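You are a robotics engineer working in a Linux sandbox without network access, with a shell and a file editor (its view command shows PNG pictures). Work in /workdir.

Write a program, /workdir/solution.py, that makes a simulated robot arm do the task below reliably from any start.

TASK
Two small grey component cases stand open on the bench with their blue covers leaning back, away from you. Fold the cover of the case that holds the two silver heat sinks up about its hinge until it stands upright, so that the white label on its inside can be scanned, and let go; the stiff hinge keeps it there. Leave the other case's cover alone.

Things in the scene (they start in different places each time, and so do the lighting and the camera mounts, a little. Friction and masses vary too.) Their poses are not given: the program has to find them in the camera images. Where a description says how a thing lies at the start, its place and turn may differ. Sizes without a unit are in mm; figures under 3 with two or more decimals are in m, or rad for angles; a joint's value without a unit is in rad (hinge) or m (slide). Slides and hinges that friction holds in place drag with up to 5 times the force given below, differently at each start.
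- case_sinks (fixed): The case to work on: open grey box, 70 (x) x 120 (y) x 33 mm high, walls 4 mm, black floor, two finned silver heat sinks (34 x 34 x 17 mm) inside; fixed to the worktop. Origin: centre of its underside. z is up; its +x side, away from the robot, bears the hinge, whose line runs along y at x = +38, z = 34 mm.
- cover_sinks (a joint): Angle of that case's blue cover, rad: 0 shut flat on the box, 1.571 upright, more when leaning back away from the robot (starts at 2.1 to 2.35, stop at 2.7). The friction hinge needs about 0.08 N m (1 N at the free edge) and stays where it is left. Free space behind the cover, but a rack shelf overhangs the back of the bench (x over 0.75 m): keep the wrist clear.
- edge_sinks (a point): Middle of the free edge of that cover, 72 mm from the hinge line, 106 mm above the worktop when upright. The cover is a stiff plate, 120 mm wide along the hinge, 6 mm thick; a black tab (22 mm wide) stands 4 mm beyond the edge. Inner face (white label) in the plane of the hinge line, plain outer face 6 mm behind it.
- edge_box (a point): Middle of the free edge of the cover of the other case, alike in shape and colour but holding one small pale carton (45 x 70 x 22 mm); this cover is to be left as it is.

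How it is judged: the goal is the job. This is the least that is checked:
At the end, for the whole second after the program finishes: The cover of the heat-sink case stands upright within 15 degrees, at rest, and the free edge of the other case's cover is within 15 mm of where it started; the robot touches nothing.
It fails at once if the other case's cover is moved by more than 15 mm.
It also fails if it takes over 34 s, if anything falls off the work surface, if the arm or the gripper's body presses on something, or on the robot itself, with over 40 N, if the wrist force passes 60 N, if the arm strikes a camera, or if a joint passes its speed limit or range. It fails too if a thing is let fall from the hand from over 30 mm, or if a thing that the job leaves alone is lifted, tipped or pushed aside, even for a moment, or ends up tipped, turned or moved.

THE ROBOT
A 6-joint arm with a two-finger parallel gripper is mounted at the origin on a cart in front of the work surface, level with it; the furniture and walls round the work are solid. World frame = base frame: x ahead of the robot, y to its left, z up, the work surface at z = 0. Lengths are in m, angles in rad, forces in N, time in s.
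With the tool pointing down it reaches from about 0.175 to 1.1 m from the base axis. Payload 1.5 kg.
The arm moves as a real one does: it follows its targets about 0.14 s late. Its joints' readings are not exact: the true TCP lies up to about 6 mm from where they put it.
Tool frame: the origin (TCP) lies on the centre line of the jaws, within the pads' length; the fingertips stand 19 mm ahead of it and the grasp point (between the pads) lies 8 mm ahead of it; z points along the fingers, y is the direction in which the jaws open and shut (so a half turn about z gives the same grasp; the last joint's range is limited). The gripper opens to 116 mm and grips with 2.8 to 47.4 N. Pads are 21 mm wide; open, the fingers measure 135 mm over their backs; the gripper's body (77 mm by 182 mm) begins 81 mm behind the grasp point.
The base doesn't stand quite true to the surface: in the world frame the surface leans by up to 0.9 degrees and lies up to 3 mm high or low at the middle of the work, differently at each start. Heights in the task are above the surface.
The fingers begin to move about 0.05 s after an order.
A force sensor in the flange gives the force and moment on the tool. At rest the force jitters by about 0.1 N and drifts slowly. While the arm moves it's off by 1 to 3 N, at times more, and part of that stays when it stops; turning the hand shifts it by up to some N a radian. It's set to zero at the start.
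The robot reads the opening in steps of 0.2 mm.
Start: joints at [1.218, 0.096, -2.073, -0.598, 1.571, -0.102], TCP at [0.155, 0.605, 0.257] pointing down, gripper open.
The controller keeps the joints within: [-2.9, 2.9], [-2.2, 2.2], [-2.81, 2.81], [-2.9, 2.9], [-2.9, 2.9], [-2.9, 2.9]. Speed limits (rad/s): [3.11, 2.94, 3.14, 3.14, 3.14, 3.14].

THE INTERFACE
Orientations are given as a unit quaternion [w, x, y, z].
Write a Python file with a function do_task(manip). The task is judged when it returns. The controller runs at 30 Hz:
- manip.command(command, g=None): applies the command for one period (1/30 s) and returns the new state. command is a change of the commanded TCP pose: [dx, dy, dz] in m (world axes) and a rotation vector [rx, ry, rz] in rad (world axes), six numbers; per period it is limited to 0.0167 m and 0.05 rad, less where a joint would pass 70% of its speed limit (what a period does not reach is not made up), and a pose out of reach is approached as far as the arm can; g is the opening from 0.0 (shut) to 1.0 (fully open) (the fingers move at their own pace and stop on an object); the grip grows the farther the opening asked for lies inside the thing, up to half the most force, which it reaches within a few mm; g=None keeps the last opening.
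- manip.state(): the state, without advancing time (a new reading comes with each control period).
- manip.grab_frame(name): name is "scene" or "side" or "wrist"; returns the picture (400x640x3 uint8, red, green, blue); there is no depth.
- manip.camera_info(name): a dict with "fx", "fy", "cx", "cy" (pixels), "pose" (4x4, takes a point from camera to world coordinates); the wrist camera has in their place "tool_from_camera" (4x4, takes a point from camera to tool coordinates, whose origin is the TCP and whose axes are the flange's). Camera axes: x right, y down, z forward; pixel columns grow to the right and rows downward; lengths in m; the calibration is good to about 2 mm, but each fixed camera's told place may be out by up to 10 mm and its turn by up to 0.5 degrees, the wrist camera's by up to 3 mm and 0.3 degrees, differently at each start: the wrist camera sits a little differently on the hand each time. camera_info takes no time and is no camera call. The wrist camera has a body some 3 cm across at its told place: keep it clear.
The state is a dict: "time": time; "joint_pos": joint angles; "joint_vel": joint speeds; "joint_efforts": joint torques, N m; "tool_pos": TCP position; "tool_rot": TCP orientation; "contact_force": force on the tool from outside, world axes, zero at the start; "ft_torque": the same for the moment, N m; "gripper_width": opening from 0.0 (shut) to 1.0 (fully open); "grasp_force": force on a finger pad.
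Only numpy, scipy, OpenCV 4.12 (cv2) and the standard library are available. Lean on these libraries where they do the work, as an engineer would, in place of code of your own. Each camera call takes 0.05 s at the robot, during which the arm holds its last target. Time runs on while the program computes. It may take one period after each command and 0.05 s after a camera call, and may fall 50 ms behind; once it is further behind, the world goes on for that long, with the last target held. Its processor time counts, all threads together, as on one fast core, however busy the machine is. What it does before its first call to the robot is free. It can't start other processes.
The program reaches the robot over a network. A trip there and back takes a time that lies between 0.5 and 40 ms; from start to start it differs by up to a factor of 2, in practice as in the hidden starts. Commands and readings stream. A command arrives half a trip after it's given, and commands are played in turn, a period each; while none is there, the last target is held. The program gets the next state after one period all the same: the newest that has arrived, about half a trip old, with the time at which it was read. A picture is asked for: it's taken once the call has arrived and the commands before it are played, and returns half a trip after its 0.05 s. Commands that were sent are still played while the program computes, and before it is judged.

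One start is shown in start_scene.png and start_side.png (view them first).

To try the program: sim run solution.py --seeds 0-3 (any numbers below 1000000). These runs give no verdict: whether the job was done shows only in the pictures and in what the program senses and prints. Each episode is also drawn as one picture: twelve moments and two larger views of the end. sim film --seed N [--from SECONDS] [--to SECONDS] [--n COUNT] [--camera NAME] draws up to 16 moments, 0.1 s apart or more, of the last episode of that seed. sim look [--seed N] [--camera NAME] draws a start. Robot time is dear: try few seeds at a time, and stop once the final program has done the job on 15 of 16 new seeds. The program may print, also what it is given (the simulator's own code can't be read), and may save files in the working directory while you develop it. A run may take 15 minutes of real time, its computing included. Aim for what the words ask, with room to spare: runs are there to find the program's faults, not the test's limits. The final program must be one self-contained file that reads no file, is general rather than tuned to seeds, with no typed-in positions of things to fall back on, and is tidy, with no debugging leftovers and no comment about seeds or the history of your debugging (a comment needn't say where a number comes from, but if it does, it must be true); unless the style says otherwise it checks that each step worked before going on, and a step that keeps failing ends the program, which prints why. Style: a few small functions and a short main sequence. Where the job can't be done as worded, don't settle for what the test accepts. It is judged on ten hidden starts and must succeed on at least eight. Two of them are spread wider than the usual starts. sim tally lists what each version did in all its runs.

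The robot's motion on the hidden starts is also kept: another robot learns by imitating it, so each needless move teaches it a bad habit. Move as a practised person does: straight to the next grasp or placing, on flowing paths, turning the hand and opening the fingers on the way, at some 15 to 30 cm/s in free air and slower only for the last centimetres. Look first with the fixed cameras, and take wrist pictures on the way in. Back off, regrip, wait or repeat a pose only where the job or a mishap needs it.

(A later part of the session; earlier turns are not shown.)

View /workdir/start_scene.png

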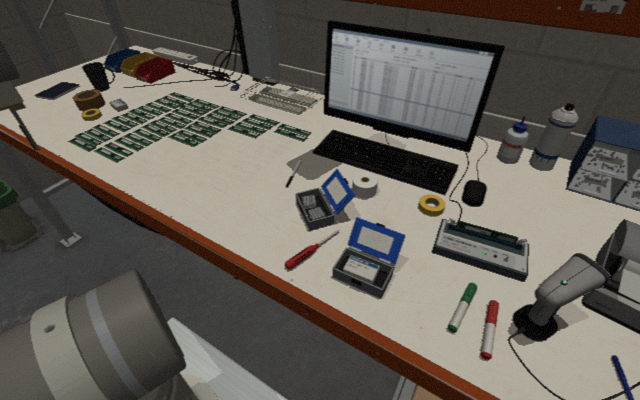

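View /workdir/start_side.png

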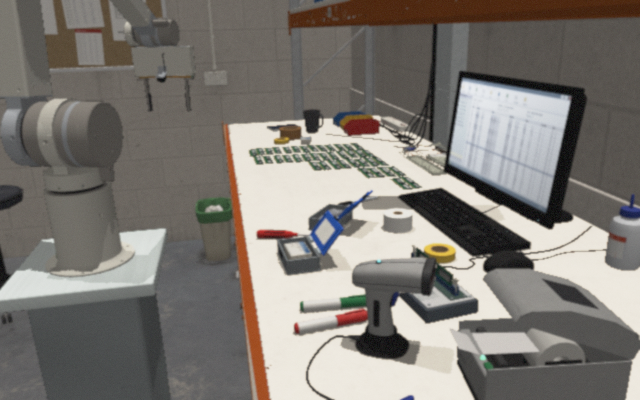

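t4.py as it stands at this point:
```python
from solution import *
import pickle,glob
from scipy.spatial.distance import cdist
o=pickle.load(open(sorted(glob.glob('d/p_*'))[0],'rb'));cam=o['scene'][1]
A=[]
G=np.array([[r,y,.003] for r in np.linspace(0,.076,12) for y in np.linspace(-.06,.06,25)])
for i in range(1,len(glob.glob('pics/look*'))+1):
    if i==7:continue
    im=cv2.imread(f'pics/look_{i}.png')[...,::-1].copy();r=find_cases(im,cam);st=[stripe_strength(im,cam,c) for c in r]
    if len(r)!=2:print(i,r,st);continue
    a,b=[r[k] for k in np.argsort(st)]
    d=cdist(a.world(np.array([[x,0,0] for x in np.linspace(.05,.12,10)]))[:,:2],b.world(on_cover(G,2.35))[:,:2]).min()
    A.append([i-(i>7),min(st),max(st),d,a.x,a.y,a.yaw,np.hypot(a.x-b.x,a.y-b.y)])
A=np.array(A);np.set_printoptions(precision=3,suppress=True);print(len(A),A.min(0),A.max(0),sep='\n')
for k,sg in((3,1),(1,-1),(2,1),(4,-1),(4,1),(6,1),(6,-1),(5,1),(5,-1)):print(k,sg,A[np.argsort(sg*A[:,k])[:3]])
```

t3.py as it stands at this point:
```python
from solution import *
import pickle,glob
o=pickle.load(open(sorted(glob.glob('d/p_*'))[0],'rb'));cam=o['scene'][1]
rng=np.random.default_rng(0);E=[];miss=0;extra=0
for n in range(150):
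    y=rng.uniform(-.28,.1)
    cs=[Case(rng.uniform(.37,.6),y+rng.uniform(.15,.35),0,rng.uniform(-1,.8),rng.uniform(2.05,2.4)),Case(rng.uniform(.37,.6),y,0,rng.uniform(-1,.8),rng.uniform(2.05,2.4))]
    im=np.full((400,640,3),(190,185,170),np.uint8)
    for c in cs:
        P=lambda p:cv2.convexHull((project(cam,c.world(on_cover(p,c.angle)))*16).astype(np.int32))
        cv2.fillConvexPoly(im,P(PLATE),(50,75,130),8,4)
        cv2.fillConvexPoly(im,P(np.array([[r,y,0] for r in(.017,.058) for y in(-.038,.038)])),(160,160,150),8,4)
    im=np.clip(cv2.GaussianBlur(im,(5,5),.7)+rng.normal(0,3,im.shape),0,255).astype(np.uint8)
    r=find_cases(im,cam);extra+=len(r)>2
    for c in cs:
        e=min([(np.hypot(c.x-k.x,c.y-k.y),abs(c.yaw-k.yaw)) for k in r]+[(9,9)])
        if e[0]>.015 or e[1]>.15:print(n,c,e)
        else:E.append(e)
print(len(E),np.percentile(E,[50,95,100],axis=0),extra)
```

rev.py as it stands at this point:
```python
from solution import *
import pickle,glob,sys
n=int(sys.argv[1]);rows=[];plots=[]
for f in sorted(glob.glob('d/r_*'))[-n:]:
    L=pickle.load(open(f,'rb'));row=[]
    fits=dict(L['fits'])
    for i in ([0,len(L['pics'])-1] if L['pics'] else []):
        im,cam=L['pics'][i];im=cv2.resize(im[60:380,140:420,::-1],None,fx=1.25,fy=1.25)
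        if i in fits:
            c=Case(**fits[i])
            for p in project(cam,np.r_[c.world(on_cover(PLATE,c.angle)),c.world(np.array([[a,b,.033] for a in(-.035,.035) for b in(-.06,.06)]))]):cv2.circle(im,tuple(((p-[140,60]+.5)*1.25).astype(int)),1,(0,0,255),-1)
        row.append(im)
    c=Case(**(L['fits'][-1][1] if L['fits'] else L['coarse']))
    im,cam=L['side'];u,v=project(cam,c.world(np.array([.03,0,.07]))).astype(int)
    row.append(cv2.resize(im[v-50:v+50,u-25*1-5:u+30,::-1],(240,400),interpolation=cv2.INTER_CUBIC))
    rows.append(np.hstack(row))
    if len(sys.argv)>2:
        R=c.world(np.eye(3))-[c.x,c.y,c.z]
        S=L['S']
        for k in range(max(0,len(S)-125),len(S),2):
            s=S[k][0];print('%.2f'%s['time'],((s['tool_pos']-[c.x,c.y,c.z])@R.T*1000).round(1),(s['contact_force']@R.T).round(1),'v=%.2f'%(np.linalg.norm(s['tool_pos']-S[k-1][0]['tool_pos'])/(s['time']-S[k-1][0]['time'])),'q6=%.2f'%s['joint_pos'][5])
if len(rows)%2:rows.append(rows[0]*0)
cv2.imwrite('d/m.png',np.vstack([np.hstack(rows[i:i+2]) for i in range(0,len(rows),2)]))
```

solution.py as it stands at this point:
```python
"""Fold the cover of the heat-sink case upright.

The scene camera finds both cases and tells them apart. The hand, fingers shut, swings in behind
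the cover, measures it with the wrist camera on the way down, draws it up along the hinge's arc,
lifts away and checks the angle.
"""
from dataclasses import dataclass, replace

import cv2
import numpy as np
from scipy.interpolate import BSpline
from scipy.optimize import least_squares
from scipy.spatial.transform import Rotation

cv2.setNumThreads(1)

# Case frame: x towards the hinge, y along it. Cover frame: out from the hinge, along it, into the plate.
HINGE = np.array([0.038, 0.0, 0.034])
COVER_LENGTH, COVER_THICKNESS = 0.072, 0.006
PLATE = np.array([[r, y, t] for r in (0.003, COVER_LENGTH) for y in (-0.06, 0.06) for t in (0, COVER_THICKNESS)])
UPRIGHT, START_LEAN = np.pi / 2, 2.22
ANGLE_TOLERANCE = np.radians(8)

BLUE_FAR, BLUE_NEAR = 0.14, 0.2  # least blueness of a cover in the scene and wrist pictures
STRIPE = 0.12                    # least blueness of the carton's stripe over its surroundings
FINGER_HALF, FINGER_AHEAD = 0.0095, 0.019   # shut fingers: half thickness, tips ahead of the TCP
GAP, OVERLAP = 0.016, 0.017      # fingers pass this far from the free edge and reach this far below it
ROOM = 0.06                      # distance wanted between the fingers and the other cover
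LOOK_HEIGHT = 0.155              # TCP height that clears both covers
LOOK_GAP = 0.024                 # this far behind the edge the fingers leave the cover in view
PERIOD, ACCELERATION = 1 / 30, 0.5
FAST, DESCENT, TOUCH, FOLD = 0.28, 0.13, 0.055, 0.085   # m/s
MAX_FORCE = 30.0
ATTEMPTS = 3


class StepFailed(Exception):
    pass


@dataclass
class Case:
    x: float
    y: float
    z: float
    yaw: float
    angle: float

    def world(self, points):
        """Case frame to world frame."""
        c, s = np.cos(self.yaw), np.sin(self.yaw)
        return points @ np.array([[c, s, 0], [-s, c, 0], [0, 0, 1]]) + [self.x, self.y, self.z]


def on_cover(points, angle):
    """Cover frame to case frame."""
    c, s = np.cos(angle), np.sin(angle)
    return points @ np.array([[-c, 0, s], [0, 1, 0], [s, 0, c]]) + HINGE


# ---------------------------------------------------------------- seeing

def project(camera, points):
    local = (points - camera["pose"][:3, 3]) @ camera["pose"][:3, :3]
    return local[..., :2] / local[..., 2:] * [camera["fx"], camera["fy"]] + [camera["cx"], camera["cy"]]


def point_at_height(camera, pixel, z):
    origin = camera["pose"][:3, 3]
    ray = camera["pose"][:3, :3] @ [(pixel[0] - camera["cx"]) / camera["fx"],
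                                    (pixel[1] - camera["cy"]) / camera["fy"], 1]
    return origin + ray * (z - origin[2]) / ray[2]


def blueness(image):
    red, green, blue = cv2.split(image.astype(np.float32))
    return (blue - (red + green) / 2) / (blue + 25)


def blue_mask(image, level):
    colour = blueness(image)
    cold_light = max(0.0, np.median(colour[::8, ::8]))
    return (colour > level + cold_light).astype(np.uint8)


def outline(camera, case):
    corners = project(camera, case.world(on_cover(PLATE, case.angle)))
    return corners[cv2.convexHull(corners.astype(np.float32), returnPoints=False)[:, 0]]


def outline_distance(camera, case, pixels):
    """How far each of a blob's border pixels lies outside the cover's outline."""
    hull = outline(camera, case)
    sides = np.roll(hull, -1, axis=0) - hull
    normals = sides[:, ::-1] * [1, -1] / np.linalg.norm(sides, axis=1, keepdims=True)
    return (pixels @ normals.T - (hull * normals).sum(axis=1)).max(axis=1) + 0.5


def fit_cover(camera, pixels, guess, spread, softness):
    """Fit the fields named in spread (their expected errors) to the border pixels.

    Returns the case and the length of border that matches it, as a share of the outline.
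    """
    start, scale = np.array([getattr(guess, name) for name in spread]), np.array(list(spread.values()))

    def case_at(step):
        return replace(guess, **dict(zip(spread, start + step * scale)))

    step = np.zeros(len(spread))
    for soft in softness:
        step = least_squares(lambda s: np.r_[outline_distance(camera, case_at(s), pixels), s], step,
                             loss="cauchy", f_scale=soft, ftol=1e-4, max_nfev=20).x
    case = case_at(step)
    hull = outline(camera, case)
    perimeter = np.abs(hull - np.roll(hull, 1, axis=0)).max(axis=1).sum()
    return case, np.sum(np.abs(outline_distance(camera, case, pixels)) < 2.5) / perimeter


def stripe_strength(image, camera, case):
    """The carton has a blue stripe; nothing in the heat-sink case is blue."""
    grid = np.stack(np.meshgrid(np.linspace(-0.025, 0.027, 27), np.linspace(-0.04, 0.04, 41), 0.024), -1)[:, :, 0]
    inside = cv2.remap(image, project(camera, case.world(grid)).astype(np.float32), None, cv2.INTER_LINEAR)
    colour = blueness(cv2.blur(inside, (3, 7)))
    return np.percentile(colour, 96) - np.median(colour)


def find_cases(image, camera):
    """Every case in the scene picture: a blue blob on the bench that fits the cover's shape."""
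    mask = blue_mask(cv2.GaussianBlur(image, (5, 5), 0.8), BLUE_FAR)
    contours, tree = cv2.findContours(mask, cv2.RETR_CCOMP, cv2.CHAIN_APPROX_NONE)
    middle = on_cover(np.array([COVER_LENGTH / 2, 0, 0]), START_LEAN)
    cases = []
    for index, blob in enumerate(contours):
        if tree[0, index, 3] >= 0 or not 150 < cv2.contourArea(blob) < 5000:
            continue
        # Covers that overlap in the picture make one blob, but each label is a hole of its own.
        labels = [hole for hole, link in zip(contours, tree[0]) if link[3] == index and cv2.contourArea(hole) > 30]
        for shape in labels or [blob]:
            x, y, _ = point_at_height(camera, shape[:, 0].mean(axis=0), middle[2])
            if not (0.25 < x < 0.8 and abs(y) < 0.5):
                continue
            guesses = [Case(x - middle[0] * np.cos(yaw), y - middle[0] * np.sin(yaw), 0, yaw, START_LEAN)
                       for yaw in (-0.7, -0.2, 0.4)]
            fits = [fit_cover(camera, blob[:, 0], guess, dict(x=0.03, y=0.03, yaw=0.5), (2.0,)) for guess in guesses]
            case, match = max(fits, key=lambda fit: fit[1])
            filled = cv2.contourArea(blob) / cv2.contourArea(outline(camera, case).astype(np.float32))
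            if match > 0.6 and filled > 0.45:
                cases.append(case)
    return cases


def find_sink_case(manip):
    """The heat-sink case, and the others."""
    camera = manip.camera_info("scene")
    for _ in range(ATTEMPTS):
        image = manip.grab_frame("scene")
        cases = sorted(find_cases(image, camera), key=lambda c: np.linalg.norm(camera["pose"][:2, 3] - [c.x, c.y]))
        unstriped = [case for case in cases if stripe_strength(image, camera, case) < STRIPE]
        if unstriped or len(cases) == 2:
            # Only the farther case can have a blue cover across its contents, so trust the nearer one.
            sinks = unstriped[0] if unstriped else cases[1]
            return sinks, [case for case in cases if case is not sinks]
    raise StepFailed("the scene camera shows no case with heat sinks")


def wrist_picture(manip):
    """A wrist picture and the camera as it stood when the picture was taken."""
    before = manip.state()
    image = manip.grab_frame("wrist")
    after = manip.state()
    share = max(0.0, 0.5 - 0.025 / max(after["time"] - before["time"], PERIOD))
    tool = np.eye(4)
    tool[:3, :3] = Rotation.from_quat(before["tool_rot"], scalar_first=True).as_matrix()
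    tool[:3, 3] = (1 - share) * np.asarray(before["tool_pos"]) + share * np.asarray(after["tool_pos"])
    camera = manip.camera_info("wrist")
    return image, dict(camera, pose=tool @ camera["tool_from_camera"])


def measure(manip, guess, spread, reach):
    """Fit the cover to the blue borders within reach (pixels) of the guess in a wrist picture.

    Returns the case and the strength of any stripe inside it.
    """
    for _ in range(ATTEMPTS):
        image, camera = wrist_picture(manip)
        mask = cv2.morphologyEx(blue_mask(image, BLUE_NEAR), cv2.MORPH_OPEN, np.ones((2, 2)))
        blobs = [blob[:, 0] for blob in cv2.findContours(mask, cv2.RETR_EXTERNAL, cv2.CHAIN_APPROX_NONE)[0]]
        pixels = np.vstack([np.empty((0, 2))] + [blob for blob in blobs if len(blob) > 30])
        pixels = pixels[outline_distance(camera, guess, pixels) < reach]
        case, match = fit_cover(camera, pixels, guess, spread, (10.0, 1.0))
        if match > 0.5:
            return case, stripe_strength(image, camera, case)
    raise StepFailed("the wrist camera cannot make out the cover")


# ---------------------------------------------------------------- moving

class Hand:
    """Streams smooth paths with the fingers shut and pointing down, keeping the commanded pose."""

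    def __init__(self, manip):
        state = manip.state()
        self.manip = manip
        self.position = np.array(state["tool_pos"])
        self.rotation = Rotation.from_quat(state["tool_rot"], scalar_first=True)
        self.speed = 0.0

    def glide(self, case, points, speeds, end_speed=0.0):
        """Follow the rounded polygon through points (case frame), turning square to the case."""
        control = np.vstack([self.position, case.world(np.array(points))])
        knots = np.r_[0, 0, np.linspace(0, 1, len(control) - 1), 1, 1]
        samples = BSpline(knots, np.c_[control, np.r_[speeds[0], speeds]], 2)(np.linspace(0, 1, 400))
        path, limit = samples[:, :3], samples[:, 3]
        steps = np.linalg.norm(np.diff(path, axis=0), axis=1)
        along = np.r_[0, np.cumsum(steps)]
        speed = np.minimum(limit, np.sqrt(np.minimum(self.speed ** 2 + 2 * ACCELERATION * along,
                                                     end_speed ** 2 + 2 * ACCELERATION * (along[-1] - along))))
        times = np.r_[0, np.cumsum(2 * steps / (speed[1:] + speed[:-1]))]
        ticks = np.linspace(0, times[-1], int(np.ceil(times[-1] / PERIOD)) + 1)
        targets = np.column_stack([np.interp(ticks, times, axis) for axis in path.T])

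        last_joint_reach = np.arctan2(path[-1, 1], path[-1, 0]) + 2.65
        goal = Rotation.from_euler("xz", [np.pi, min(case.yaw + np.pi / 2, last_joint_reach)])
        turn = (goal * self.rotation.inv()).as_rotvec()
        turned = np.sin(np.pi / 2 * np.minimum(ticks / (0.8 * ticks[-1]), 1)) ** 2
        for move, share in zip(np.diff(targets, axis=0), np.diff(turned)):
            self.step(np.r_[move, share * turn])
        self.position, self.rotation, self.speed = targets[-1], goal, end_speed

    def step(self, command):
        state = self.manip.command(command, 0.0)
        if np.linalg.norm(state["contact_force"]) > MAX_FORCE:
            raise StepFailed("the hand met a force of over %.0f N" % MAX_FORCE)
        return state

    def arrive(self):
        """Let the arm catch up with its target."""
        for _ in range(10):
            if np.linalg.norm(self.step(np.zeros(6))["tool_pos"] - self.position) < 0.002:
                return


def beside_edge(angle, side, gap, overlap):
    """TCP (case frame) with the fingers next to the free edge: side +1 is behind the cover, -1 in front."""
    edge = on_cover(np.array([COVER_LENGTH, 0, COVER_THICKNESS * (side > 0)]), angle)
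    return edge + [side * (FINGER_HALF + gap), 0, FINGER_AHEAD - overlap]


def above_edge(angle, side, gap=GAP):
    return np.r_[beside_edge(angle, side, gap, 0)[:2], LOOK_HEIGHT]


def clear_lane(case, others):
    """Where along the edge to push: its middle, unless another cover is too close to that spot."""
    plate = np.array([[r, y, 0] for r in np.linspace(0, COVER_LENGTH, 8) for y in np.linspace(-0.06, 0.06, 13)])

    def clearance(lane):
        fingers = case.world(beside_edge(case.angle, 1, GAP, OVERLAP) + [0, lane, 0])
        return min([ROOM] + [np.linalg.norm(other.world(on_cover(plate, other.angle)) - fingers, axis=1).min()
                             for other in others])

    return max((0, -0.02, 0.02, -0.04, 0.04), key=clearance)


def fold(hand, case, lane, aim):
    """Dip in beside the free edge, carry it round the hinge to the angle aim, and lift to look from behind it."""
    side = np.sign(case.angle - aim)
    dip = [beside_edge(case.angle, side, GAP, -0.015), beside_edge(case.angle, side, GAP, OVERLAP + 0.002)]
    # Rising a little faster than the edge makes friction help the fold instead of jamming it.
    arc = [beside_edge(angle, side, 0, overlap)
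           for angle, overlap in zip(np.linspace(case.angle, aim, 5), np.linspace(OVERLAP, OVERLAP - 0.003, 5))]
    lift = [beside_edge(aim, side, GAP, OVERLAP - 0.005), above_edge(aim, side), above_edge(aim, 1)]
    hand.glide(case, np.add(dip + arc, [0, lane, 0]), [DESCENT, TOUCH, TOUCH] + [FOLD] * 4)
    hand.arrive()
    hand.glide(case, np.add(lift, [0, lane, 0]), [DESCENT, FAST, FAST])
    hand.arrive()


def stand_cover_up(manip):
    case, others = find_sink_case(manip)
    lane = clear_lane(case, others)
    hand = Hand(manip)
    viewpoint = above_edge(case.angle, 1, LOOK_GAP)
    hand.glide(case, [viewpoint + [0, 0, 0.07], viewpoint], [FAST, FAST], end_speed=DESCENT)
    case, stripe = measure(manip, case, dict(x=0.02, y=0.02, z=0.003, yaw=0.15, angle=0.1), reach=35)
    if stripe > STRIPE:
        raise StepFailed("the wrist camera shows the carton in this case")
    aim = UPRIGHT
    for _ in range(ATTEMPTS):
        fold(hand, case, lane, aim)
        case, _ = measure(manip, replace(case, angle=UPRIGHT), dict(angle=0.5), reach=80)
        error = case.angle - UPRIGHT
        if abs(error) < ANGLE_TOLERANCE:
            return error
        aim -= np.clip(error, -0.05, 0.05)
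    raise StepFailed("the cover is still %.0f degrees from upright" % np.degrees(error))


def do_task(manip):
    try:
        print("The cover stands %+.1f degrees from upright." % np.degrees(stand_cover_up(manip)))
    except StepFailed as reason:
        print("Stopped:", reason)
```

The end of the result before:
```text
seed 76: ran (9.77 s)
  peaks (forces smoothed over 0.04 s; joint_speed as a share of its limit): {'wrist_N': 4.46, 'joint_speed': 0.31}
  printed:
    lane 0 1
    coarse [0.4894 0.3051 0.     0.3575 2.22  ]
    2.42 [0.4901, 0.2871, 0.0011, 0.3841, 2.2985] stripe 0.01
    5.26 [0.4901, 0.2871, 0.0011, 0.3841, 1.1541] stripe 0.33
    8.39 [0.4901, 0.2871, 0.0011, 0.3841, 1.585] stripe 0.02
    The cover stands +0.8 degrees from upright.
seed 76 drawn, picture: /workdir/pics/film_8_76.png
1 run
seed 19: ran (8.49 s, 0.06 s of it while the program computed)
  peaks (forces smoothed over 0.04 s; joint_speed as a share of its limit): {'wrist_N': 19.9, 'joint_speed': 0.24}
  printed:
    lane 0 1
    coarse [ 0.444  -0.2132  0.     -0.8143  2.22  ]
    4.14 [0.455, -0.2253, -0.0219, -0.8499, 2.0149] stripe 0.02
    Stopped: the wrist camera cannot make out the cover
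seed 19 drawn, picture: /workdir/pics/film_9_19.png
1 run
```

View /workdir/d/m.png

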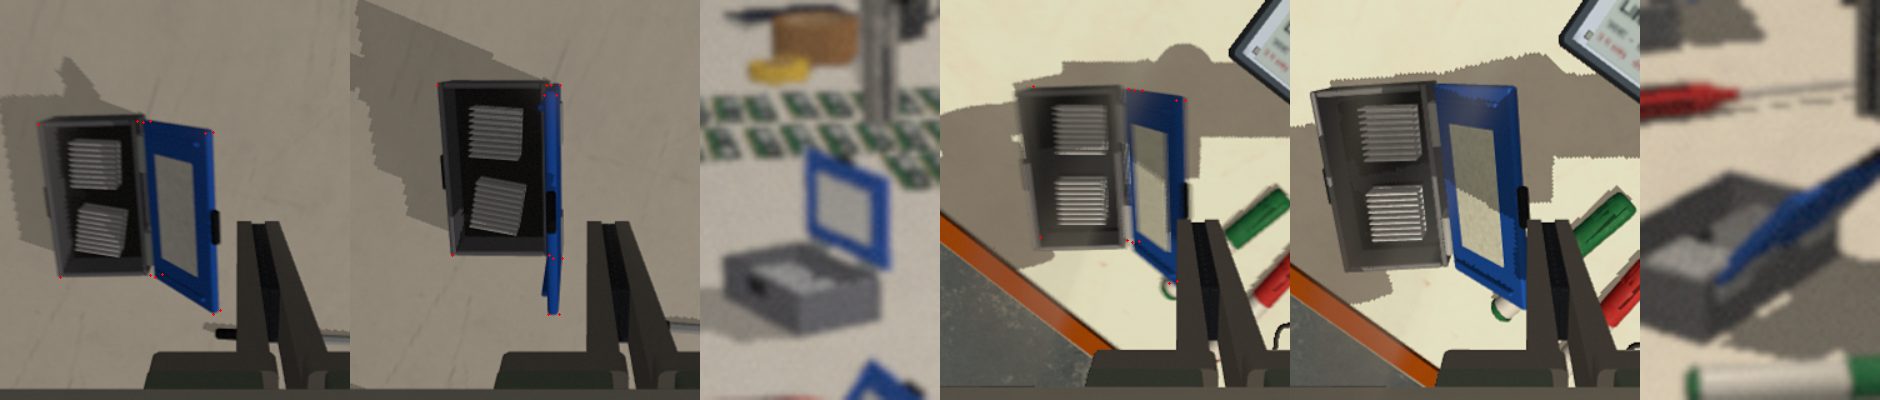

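```bash
cd /workdir; cat > t5.py <<'E'
from solution import *
import pickle,glob
L=pickle.load(open(sorted(glob.glob('d/r_*'))[-1],'rb'))
c=Case(**L['fits'][0][1]);V=[]
for im,cam in L['pics'][:2]:
    print(cam['pose'][:3,3])
    a=cv2.resize(im[110:320,190:370,::-1],None,fx=4,fy=4,interpolation=cv2.INTER_NEAREST)
    if not V:cv2.polylines(a,[((outline(cam,c)-[190,110]+.5)*4).astype(np.int32)],True,(0,0,255))
    m=cv2.resize(np.clip(blueness(im)[110:320,190:370]*400,0,255).astype(np.uint8),None,fx=4,fy=4,interpolation=cv2.INTER_NEAREST)
    V.append(np.hstack([a,cv2.cvtColor(m,8)]))
cv2.imwrite('d/m.png',np.vstack(V))
R=c.world(np.eye(3))-[c.x,c.y,c.z]
for s,cmd in L['S']:
    if 3.7<s['time']:print('%.3f'%s['time'],((s['tool_pos']-[c.x,c.y,0])@R.T*1000).round(0),(s['contact_force']@R.T).round(1))
E
python3 t5.py | head -70
```

View /workdir/d/m.png

```text
[ 0.5611098  -0.21579169  0.33382405]
[ 0.56866137 -0.23480371  0.29426997]
3.725 [  0.  36. 196.] [-0.9  0.  -0.2]
3.758 [  9.  33. 195.] [-0.6  0.1  0.6]
3.792 [ 17.  30. 193.] [ 0.   1.  -0.1]
3.825 [ 26.  27. 191.] [-0.7  0.8 -1.1]
3.858 [ 34.  24. 189.] [-0.3  0.4 -1.2]
3.892 [ 43.  21. 187.] [-0.   0.3 -0. ]
3.925 [ 51.  18. 185.] [-0.  -0.2 -0. ]
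3.958 [ 59.  16. 183.] [-0.9 -0.2 -0.4]
3.992 [ 66.  13. 180.] [-0.6 -0.5 -0.1]
4.025 [ 73.  11. 177.] [ 0.1  0.7 -0.4]
4.058 [ 79.   9. 174.] [ 0.6  0.2 -0.9]
4.175 [ 94.   4. 163.] [ 0.3  0.5 -0. ]
4.208 [ 96.   3. 160.] [ 0.5  0.3 -0.8]
4.242 [ 97.   3. 157.] [ 0.8  0.2 -0.3]
4.275 [ 97.   3. 156.] [ 0.2 -0.1 -1.3]
4.308 [ 98.   3. 156.] [0.5 0.5 0.2]
4.342 [ 99.   3. 156.] [0.7 0.3 0.8]
4.375 [ 98.   3. 155.] [1.2 0.4 0.9]
4.408 [ 96.   2. 153.] [1.1 0.6 1.4]
4.442 [ 93.   2. 150.] [0.2 0.4 1.4]
4.475 [ 89.   1. 147.] [0.  1.  0.2]
4.508 [ 85.   1. 143.] [0.3 0.9 0. ]
4.542 [ 81.   0. 140.] [-0.1  0.6  0.3]
4.575 [ 77.   0. 136.] [-0.   0.2  0.6]
4.608 [ 73.   0. 133.] [-0.2  0.8 -0.2]
4.642 [ 70.   0. 130.] [0.5 0.4 0.2]
4.675 [ 66.   0. 127.] [ 0.2  0.2 -0.4]
4.708 [ 63.   0. 124.] [0.7 0.1 0.4]
4.742 [ 60.   1. 121.] [0.3 0.1 0.9]
4.775 [ 58.   1. 118.] [ 0.6  0.5 -0.6]
4.808 [ 55.   1. 115.] [ 0.3  0.2 -0.4]
4.842 [ 52.   1. 112.] [ 0.1 -0.4 -0.3]
4.875 [ 50.   1. 109.] [-0.  -0.2 -0.5]
4.908 [ 48.   1. 106.] [ 0.3 -0.4  0.3]
4.942 [ 46.   1. 103.] [ 0.8  0.1 -0.3]
4.975 [ 45.   0. 100.] [ 0.6  0.1 -0.1]
5.008 [44.  0. 96.] [ 0.2 -0.  -0.8]
5.042 [44.  0. 93.] [ 0.3  0.4 -0.8]
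5.075 [43.  0. 91.] [ 0.5  0.  -0.4]
5.108 [44.  0. 88.] [ 0.6 -0.   0.3]
5.142 [44.  0. 85.] [ 0.5  0.3 -0. ]
5.175 [43.  0. 82.] [ 0.9 -0.  -0.2]
5.208 [43.  0. 80.] [ 0.2  0.  -0.6]
5.242 [43.  0. 77.] [-0.1  0.1 -0.4]
5.275 [43.  0. 76.] [-2.4 -0.7  4.4]
5.308 [44.  0. 75.] [-11.1  -5.2  10. ]
5.342 [45.  1. 75.] [-15.9  -8.7   2.4]
5.375 [46.  1. 74.] [-14.8  -9.8   3.4]
5.408 [47.  1. 74.] [-15.6  -9.4   2.3]
5.442 [47.  1. 74.] [-17.2  -8.8   1. ]
5.475 [47.  1. 74.] [-18.1  -7.5   0.1]
5.508 [47.  1. 74.] [-18.   -7.6  -0. ]
5.542 [47.  1. 74.] [-18.6  -7.4  -0.3]
5.575 [48.  1. 74.] [-18.3  -7.2  -0.2]
5.608 [48.  1. 74.] [-18.1  -7.3  -0. ]
5.642 [48.  1. 74.] [-18.2  -7.3   0. ]
5.675 [48.  1. 74.] [-18.1  -7.3   0.2]
5.708 [48.  1. 74.] [-18.1  -7.5  -0.1]
5.742 [48.  1. 74.] [-18.2  -7.2  -0.3]
5.775 [48.  1. 74.] [-18.1  -7.5   0. ]
5.808 [48.  1. 74.] [-18.   -7.4   0.1]
5.842 [48.  1. 74.] [-18.1  -7.2   0. ]
5.875 [48.  1. 74.] [-18.1  -7.3  -0. ]
5.908 [48.  1. 74.] [-18.3  -7.1   0.1]
5.942 [48.  1. 74.] [-17.9  -7.4   0.1]
5.975 [48.  1. 74.] [-15.8  -5.   -1.4]
6.008 [48.  1. 75.] [-6.5 -0.8 -1.8]
6.042 [49.  2. 78.] [ 0.4 -0.1 -1. ]
```

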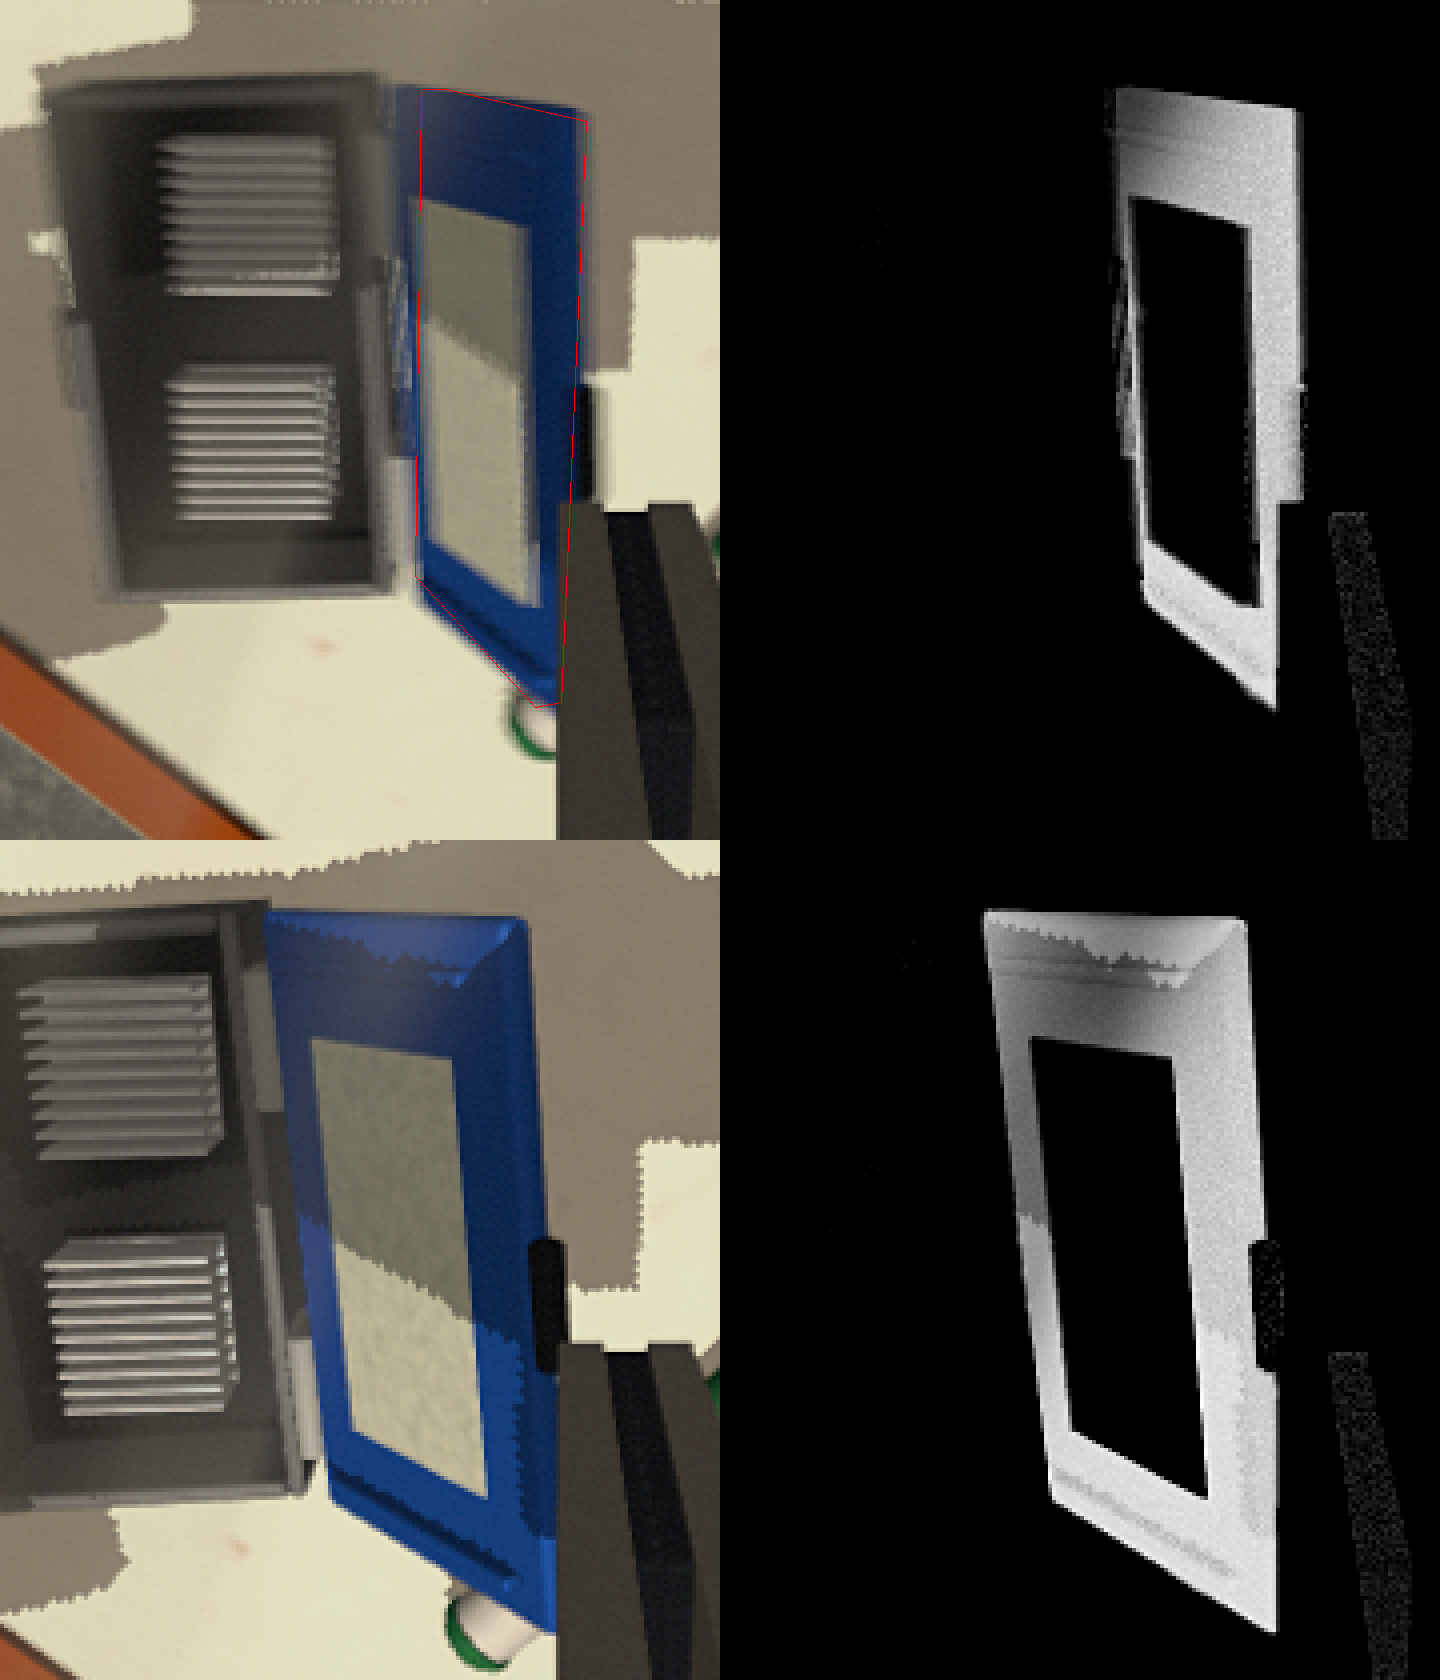

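```bash
cd /workdir; python3 - <<'E'
s=open('solution.py').read()
a=s.index('def outline(');b=s.index('def stripe_strength')
s=s[:a]+'''def outline(camera, corners):
    pixels = project(camera, corners)
    return pixels[cv2.convexHull(pixels.astype(np.float32), returnPoints=False)[:, 0]]


def cover_outline(camera, case):
    return outline(camera, case.world(on_cover(PLATE, case.angle)))


def distance_outside(hull, pixels):
    """How far the outer side of each border pixel lies outside a convex outline."""
    sides = np.roll(hull, -1, axis=0) - hull
    normals = sides[:, ::-1] * [1, -1] / np.linalg.norm(sides, axis=1, keepdims=True)
    return (pixels @ normals.T - (hull * normals).sum(axis=1)).max(axis=1) + 0.5


def fit_cover(camera, pixels, guess, leeway, softness):
    """Fit the fields named in leeway, each within that distance of the guess, to the border pixels.

    Returns the case and the share of its outline that was matched (0 if the leeway did not suffice).
    """
    start, scale = np.array([getattr(guess, name) for name in leeway]), np.array(list(leeway.values()))

    def case_at(step):
        return replace(guess, **dict(zip(leeway, start + step * scale)))

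    def misfit(step):
        return distance_outside(cover_outline(camera, case_at(step)), pixels)

    step = np.zeros(len(leeway))
    for soft in softness:
        step = least_squares(misfit, step, bounds=(-1, 1), loss="cauchy", f_scale=soft, ftol=1e-4, max_nfev=15).x
    hull = cover_outline(camera, case_at(step))
    perimeter = np.abs(hull - np.roll(hull, 1, axis=0)).max(axis=1).sum()
    match = np.sum(np.abs(misfit(step)) < 2.5) / perimeter
    return case_at(step), match if np.abs(step).max() < 0.98 else 0.0


'''+s[b:]
s=s.replace("dict(x=0.03, y=0.03, yaw=0.5)","dict(x=0.1, y=0.1, yaw=1.2)")
s=s.replace("cv2.contourArea(outline(camera, case)","cv2.contourArea(cover_outline(camera, case)")
s=s.replace("def measure(manip, guess, spread, reach)","def measure(manip, guess, leeway, reach)")
s=s.replace('''        pixels = pixels[outline_distance(camera, guess, pixels) < reach]
        case, match = fit_cover(camera, pixels, guess, spread, (10.0, 1.0))
''','''        fingers = outline(dict(camera, pose=camera["tool_from_camera"]), FINGERS)
        pixels = pixels[(distance_outside(cover_outline(camera, guess), pixels) < reach)
                        & (distance_outside(fingers, pixels) > 6)]
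        if len(pixels) < 100:
            continue
        case, match = fit_cover(camera, pixels, guess, leeway, (10.0, 1.0))
''')
s=s.replace("dict(x=0.02, y=0.02, z=0.003, yaw=0.15, angle=0.1)","dict(x=0.05, y=0.05, z=0.014, yaw=0.4, angle=0.4)").replace("dict(angle=0.5)","dict(angle=1.2)")
s=s.replace("GAP, OVERLAP =","FINGERS = np.array([[x, y, z] for x in (-0.0105, 0.0105) for y in (-FINGER_HALF, FINGER_HALF)\n                    for z in (-0.06, FINGER_AHEAD)])\nGAP, OVERLAP =")
s=s.replace('''    hand.glide(case, [viewpoint + [0, 0, 0.07], viewpoint], [FAST, FAST], end_speed=DESCENT)
''','''    # The picture is taken once the hand is heading straight down, where its motion blurs least.
    hand.glide(case, [viewpoint + [0, 0, 0.08], viewpoint + [0, 0, 0.015]], [FAST, FAST], end_speed=DESCENT)
    hand.glide(case, [viewpoint, viewpoint - [0, 0, 0.01]], [DESCENT, DESCENT], end_speed=FOLD)
''')
open('solution.py','w').write(s)
E
cat > t6.py <<'E'
from solution import *
import solution,pickle,glob,time
f0=solution.fit_cover
def f(*a,**k):
    r=f0(*a,**k);print('   ',np.round(list(vars(r[0]).values()),4).tolist(),'match %.2f'%r[1]);return r
solution.fit_cover=f;solution.ATTEMPTS=1
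import sys
for fn in sorted(glob.glob('d/r_*'))[-int(sys.argv[1]):]:
    L=pickle.load(open(fn,'rb'));c=Case(**L['coarse']);print(fn)
    for i,p in enumerate(L['pics']):
        solution.wrist_picture=lambda m:p;t=time.process_time()
        try:
            if i==0:c,_=measure(None,c,dict(x=0.05, y=0.05, z=0.014, yaw=0.4, angle=0.4),35)
            else:measure(None,replace(c,angle=UPRIGHT),dict(angle=1.2),80)
        except StepFailed as e:print(e)
        if i==0:print('    t',round(time.process_time()-t,3))
E
python3 t6.py 9; python3 t4.py | head -4; python3 t3.py
```

```text
d/r_1799215206593.pkl
    [0.5182, 0.1617, 0.004, -0.1907, 2.1194] match 0.92
    t 0.034
    [0.5182, 0.1617, 0.004, -0.1907, 1.561] match 0.87
d/r_1799215207642.pkl
    [0.5146, -0.1464, 0.0009, 0.7814, 2.1632] match 0.93
    t 0.024
    [0.5146, -0.1464, 0.0009, 0.7814, 1.5261] match 0.74
d/r_1799215594418.pkl
    [0.4381, -0.0243, -0.001, 0.5862, 2.1663] match 0.93
    t 0.023
    [0.4381, -0.0243, -0.001, 0.5862, 1.5644] match 0.78
d/r_1799215619608.pkl
    [0.5411, -0.1233, 0.0044, 0.9761, 2.082] match 0.92
    t 0.027
    [0.5411, -0.1233, 0.0044, 0.9761, 1.1834] match 0.70
    [0.5411, -0.1233, 0.0044, 0.9761, 1.6315] match 0.49
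the wrist camera cannot make out the cover
    [0.5411, -0.1233, 0.0044, 0.9761, 1.6324] match 0.48
the wrist camera cannot make out the cover
    [0.5411, -0.1233, 0.0044, 0.9761, 1.6331] match 0.44
the wrist camera cannot make out the cover
d/r_1799215646994.pkl
    [0.5969, 0.2974, 0.0031, -0.5942, 2.1603] match 0.74
    t 0.024
    [0.5969, 0.2974, 0.0031, -0.5942, 1.9731] match 0.92
    [0.5969, 0.2974, 0.0031, -0.5942, 1.3965] match 0.93
    [0.5969, 0.2974, 0.0031, -0.5942, 1.4491] match 0.31
the wrist camera cannot make out the cover
    [0.5969, 0.2974, 0.0031, -0.5942, 1.4495] match 0.32
the wrist camera cannot make out the cover
    [0.5969, 0.2974, 0.0031, -0.5942, 1.4484] match 0.32
the wrist camera cannot make out the cover
d/r_1799215697241.pkl
    [0.4901, 0.2871, 0.0011, 0.3842, 2.2985] match 0.93
    t 0.023
    [0.4901, 0.2871, 0.0011, 0.3842, 1.1541] match 0.74
    [0.4901, 0.2871, 0.0011, 0.3842, 1.585] match 0.86
d/r_1799215722017.pkl
    [0.4539, -0.2265, -0.014, -0.7861, 1.9178] match 0.00
the wrist camera cannot make out the cover
    t 0.025
    [0.444, -0.2132, 0.0, -0.8143, 2.5658] match 0.44
the wrist camera cannot make out the cover
    [0.444, -0.2132, 0.0, -0.8143, 2.5655] match 0.43
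the wrist camera cannot make out the cover
    [0.444, -0.2132, 0.0, -0.8143, 2.5657] match 0.44
the wrist camera cannot make out the cover
110
[ 1.     0.008  0.176  0.004  0.395 -0.229 -0.922  0.158]
[110.      0.061   0.6     0.404   0.573   0.306   0.957   0.481]
3 1 [[101.      0.039   0.6     0.004   0.415  -0.008   0.495   0.158]
68 Case(x=0.5696565506246717, y=0.15437675577548177, z=0, yaw=-0.8858166528835724, angle=2.0517225855201398) (np.float64(0.18038947503544406), np.float64(1.2341728369236273))
100 Case(x=0.4553519082857237, y=0.3883319465309412, z=0, yaw=-0.9132054775143245, angle=2.1140947899861424) (np.float64(0.3218643960854586), np.float64(1.1419981830920283))
139 Case(x=0.581779379991788, y=-0.09312308095890995, z=0, yaw=-0.7578308957274552, angle=2.218909375595037) (np.float64(0.15334955109376863), np.float64(1.4422670395836894))
297 [[0.00145319 0.01420249]
 [0.00632886 0.03328361]
 [0.0147356  0.07066053]] 0
```

```bash
cd /workdir; cat solution.py dbg_tail.py > dbg.py; sim run dbg.py --seeds 19;  sim run dbg.py --seeds 200-202; python3 t6.py 4; python3 rev.py 4; python3 rev.py 1 v | tail -45 | cut -c1-90; python3 rev.py 4
```

View /workdir/d/m.png

```text
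seed 19: ran (8.21 s, 0.06 s of it while the program computed)
  peaks (forces smoothed over 0.04 s; joint_speed as a share of its limit): {'wrist_N': 9.36, 'joint_speed': 0.24}
  printed:
    lane 0 1
    coarse [ 0.444  -0.2132  0.     -0.8146  2.22  ]
    4.34 [0.4516, -0.2259, -0.0069, -0.7829, 2.0925] stripe 0.02
    6.83 [0.4516, -0.2259, -0.0069, -0.7829, 1.5283] stripe 0.05
    The cover stands -2.4 degrees from upright.
seed 19 drawn, picture: /workdir/pics/film_10_19.png
1 run
seed 200: ran (6.84 s, 0.05 s of it while the program computed)
  peaks (forces smoothed over 0.04 s; joint_speed as a share of its limit): {'wrist_N': 5.68, 'joint_speed': 0.25}
  printed:
    lane 0 1
    coarse [0.4702 0.2054 0.     0.1204 2.22  ]
    2.9 [0.4656, 0.1941, -0.0012, 0.1268, 2.1361] stripe 0.04
    5.47 [0.4656, 0.1941, -0.0012, 0.1268, 1.541] stripe 0.04
    The cover stands -1.7 degrees from upright.
seed 201: ran (7.28 s, 0.06 s of it while the program computed)
  peaks (forces smoothed over 0.04 s; joint_speed as a share of its limit): {'wrist_N': 7.61, 'joint_speed': 0.18}
  printed:
    lane 0 1
    coarse [ 0.5444  0.0537  0.     -0.3653  2.22  ]
    3.62 [0.5412, 0.0464, -0.0043, -0.3514, 2.0886] stripe 0.02
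    5.92 [0.5412, 0.0464, -0.0043, -0.3514, 1.546] stripe 0.02
    The cover stands -1.4 degrees from upright.
seed 202: ran (7.08 s, 0.05 s of it while the program computed)
  peaks (forces smoothed over 0.04 s; joint_speed as a share of its limit): {'wrist_N': 5.58, 'joint_speed': 0.22}
  printed:
    lane 0 1
    coarse [ 0.4411  0.1173  0.     -0.0326  2.22  ]
    3.12 [0.4536, 0.1173, -0.0015, 0.0117, 2.2546] stripe 0.02
    5.7 [0.4536, 0.1173, -0.0015, 0.0117, 1.5401] stripe 0.03
    The cover stands -1.8 degrees from upright.
seed 200 drawn, picture: /workdir/pics/film_13_200.png
seed 201 drawn, picture: /workdir/pics/film_13_201.png
seed 202 drawn, picture: /workdir/pics/film_13_202.png
3 run
d/r_1799215834889.pkl
    [0.4516, -0.2259, -0.0069, -0.7829, 2.0925] match 1.08
    t 0.049
    [0.4516, -0.2259, -0.0069, -0.7829, 1.5283] match 0.88
d/r_1799215853222.pkl
    [0.4536, 0.1173, -0.0015, 0.0117, 2.2546] match 0.92
    t 0.028
    [0.4536, 0.1173, -0.0015, 0.0117, 1.5401] match 0.89
d/r_1799215854446.pkl
    [0.5412, 0.0464, -0.0043, -0.3514, 2.0886] match 0.92
    t 0.022
    [0.5412, 0.0464, -0.0043, -0.3514, 1.546] match 0.91
d/r_1799215854723.pkl
    [0.4656, 0.1941, -0.0012, 0.1268, 2.1361] match 0.93
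    t 0.024
    [0.4656, 0.1941, -0.0012, 0.1268, 1.541] match 0.90
2.41 [ 81.6  56.4 210.6] [-0.4  0.5  1.2] v=0.28 q6=-1.35
2.48 [ 93.   43.5 205.5] [-0.5 -0.3 -0.1] v=0.27 q6=-1.37
2.54 [103.4  31.8 199.6] [-0.4 -0.5  0.2] v=0.24 q6=-1.39
2.61 [112.   22.  192.9] [-0.4 -0.5 -0.4] v=0.21 q6=-1.41
2.67 [118.4  14.9 185.1] [-0.4 -0.4  0.5] v=0.17 q6=-1.42
2.74 [121.9  11.2 176.6] [ 0.3 -0.9  1.1] v=0.14 q6=-1.43
2.81 [124.2  10.2 168.6] [ 0.9 -0.3  0.6] v=0.12 q6=-1.43
2.93 [127.5  10.7 156.1] [-0.2 -0.6 -0.3] v=0.10 q6=-1.44
3.00 [128.   10.7 151.6] [ 0.6 -0.5 -0.1] v=0.06 q6=-1.44
3.07 [126.7  10.2 148. ] [0.5 0.1 0.2] v=0.06 q6=-1.44
3.13 [123.    8.5 143. ] [-0.2  0.3  0.6] v=0.11 q6=-1.44
3.20 [117.8   6.  136.2] [-0.7 -0.3  0.6] v=0.14 q6=-1.44
3.27 [112.8   3.7 128.5] [-0.3  0.4 -0.1] v=0.14 q6=-1.45
3.33 [109.4   1.9 120.8] [-1.   0.3 -0.5] v=0.13 q6=-1.45
3.40 [107.6   0.9 113.6] [-0.1 -0.1 -0.5] v=0.11 q6=-1.45
3.47 [107.    0.5 107.2] [ 0.3 -0.6  0.4] v=0.09 q6=-1.45
3.53 [106.5   0.4 101.8] [ 0.1 -0.3 -0.5] v=0.08 q6=-1.45
3.60 [105.3   0.2  97.4] [ 0.5 -0.2 -0.2] v=0.07 q6=-1.45
3.67 [ 1.027e+02 -1.000e-01  9.450e+01] [ 0.3 -0.3 -0.2] v=0.06 q6=-1.45
3.73 [99.1 -0.5 92.1] [ 0.  -0.4 -0.2] v=0.07 q6=-1.45
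3.80 [94.8 -1.  90.5] [ 4.5  0.4 -1.7] v=0.06 q6=-1.45
3.87 [92.5 -1.1 92.5] [ 3.4  1.7 -2.4] v=0.05 q6=-1.45
3.93 [89.3 -1.4 95.4] [ 3.5  0.8 -3. ] v=0.07 q6=-1.45
4.00 [85.9 -1.8 99. ] [ 2.8 -0.1 -3.2] v=0.08 q6=-1.45
4.07 [ 81.2  -1.7 102.3] [ 2.2 -1.4 -3.6] v=0.09 q6=-1.45
4.13 [ 76.   -1.3 105.1] [ 3.6 -1.4 -2.8] v=0.09 q6=-1.45
4.20 [ 70.8  -0.9 107.7] [ 3.4 -1.6 -2.8] v=0.09 q6=-1.45
4.27 [ 65.3  -0.5 109.6] [ 2.9 -1.7 -3.3] v=0.09 q6=-1.45
4.33 [ 60.2  -0.2 110.9] [ 3.  -1.6 -3.2] v=0.08 q6=-1.45
4.40 [5.640e+01 1.000e-01 1.116e+02] [ 3.2 -1.7 -3.4] v=0.05 q6=-1.44
4.47 [ 54.6   0.2 112. ] [ 4.3 -1.6 -3.4] v=0.02 q6=-1.44
4.53 [ 54.3   0.3 112.1] [ 4.3 -2.  -2.4] v=0.00 q6=-1.44
4.60 [ 54.2   0.3 112.1] [ 5.2 -1.8 -1.1] v=0.00 q6=-1.44
4.67 [ 54.2   0.3 112.1] [ 3.4 -2.1  1.7] v=0.00 q6=-1.44
4.73 [ 54.6   0.5 112.2] [-0.8  0.  -0.5] v=0.01 q6=-1.44
4.80 [ 57.6   0.8 114.2] [-0.2  0.2 -1.1] v=0.07 q6=-1.44
4.87 [ 61.8   1.4 119.3] [ 0.4 -0.3 -1.1] v=0.11 q6=-1.44
4.93 [ 65.3   1.8 127.8] [ 0.6 -0.3  0. ] v=0.14 q6=-1.44
5.00 [ 67.2   2.1 136.8] [ 0.  -1.  -0.2] v=0.14 q6=-1.45
5.07 [ 68.    2.2 144.8] [-0.8 -0.4  0. ] v=0.11 q6=-1.45
5.13 [ 68.6   2.3 150.7] [0.2 0.2 0.7] v=0.08 q6=-1.45
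5.20 [ 68.9   2.3 154.1] [0.4 0.4 0.7] v=0.04 q6=-1.45
5.27 [ 69.    2.3 155.2] [0.5 0.  0.1] v=0.01 q6=-1.45
5.33 [ 68.8   2.2 155.1] [ 0.2 -0.  -0.6] v=0.00 q6=-1.45
5.40 [ 68.7   1.7 155. ] [ 0.2 -0.2 -0.4] v=0.01 q6=-1.45
```

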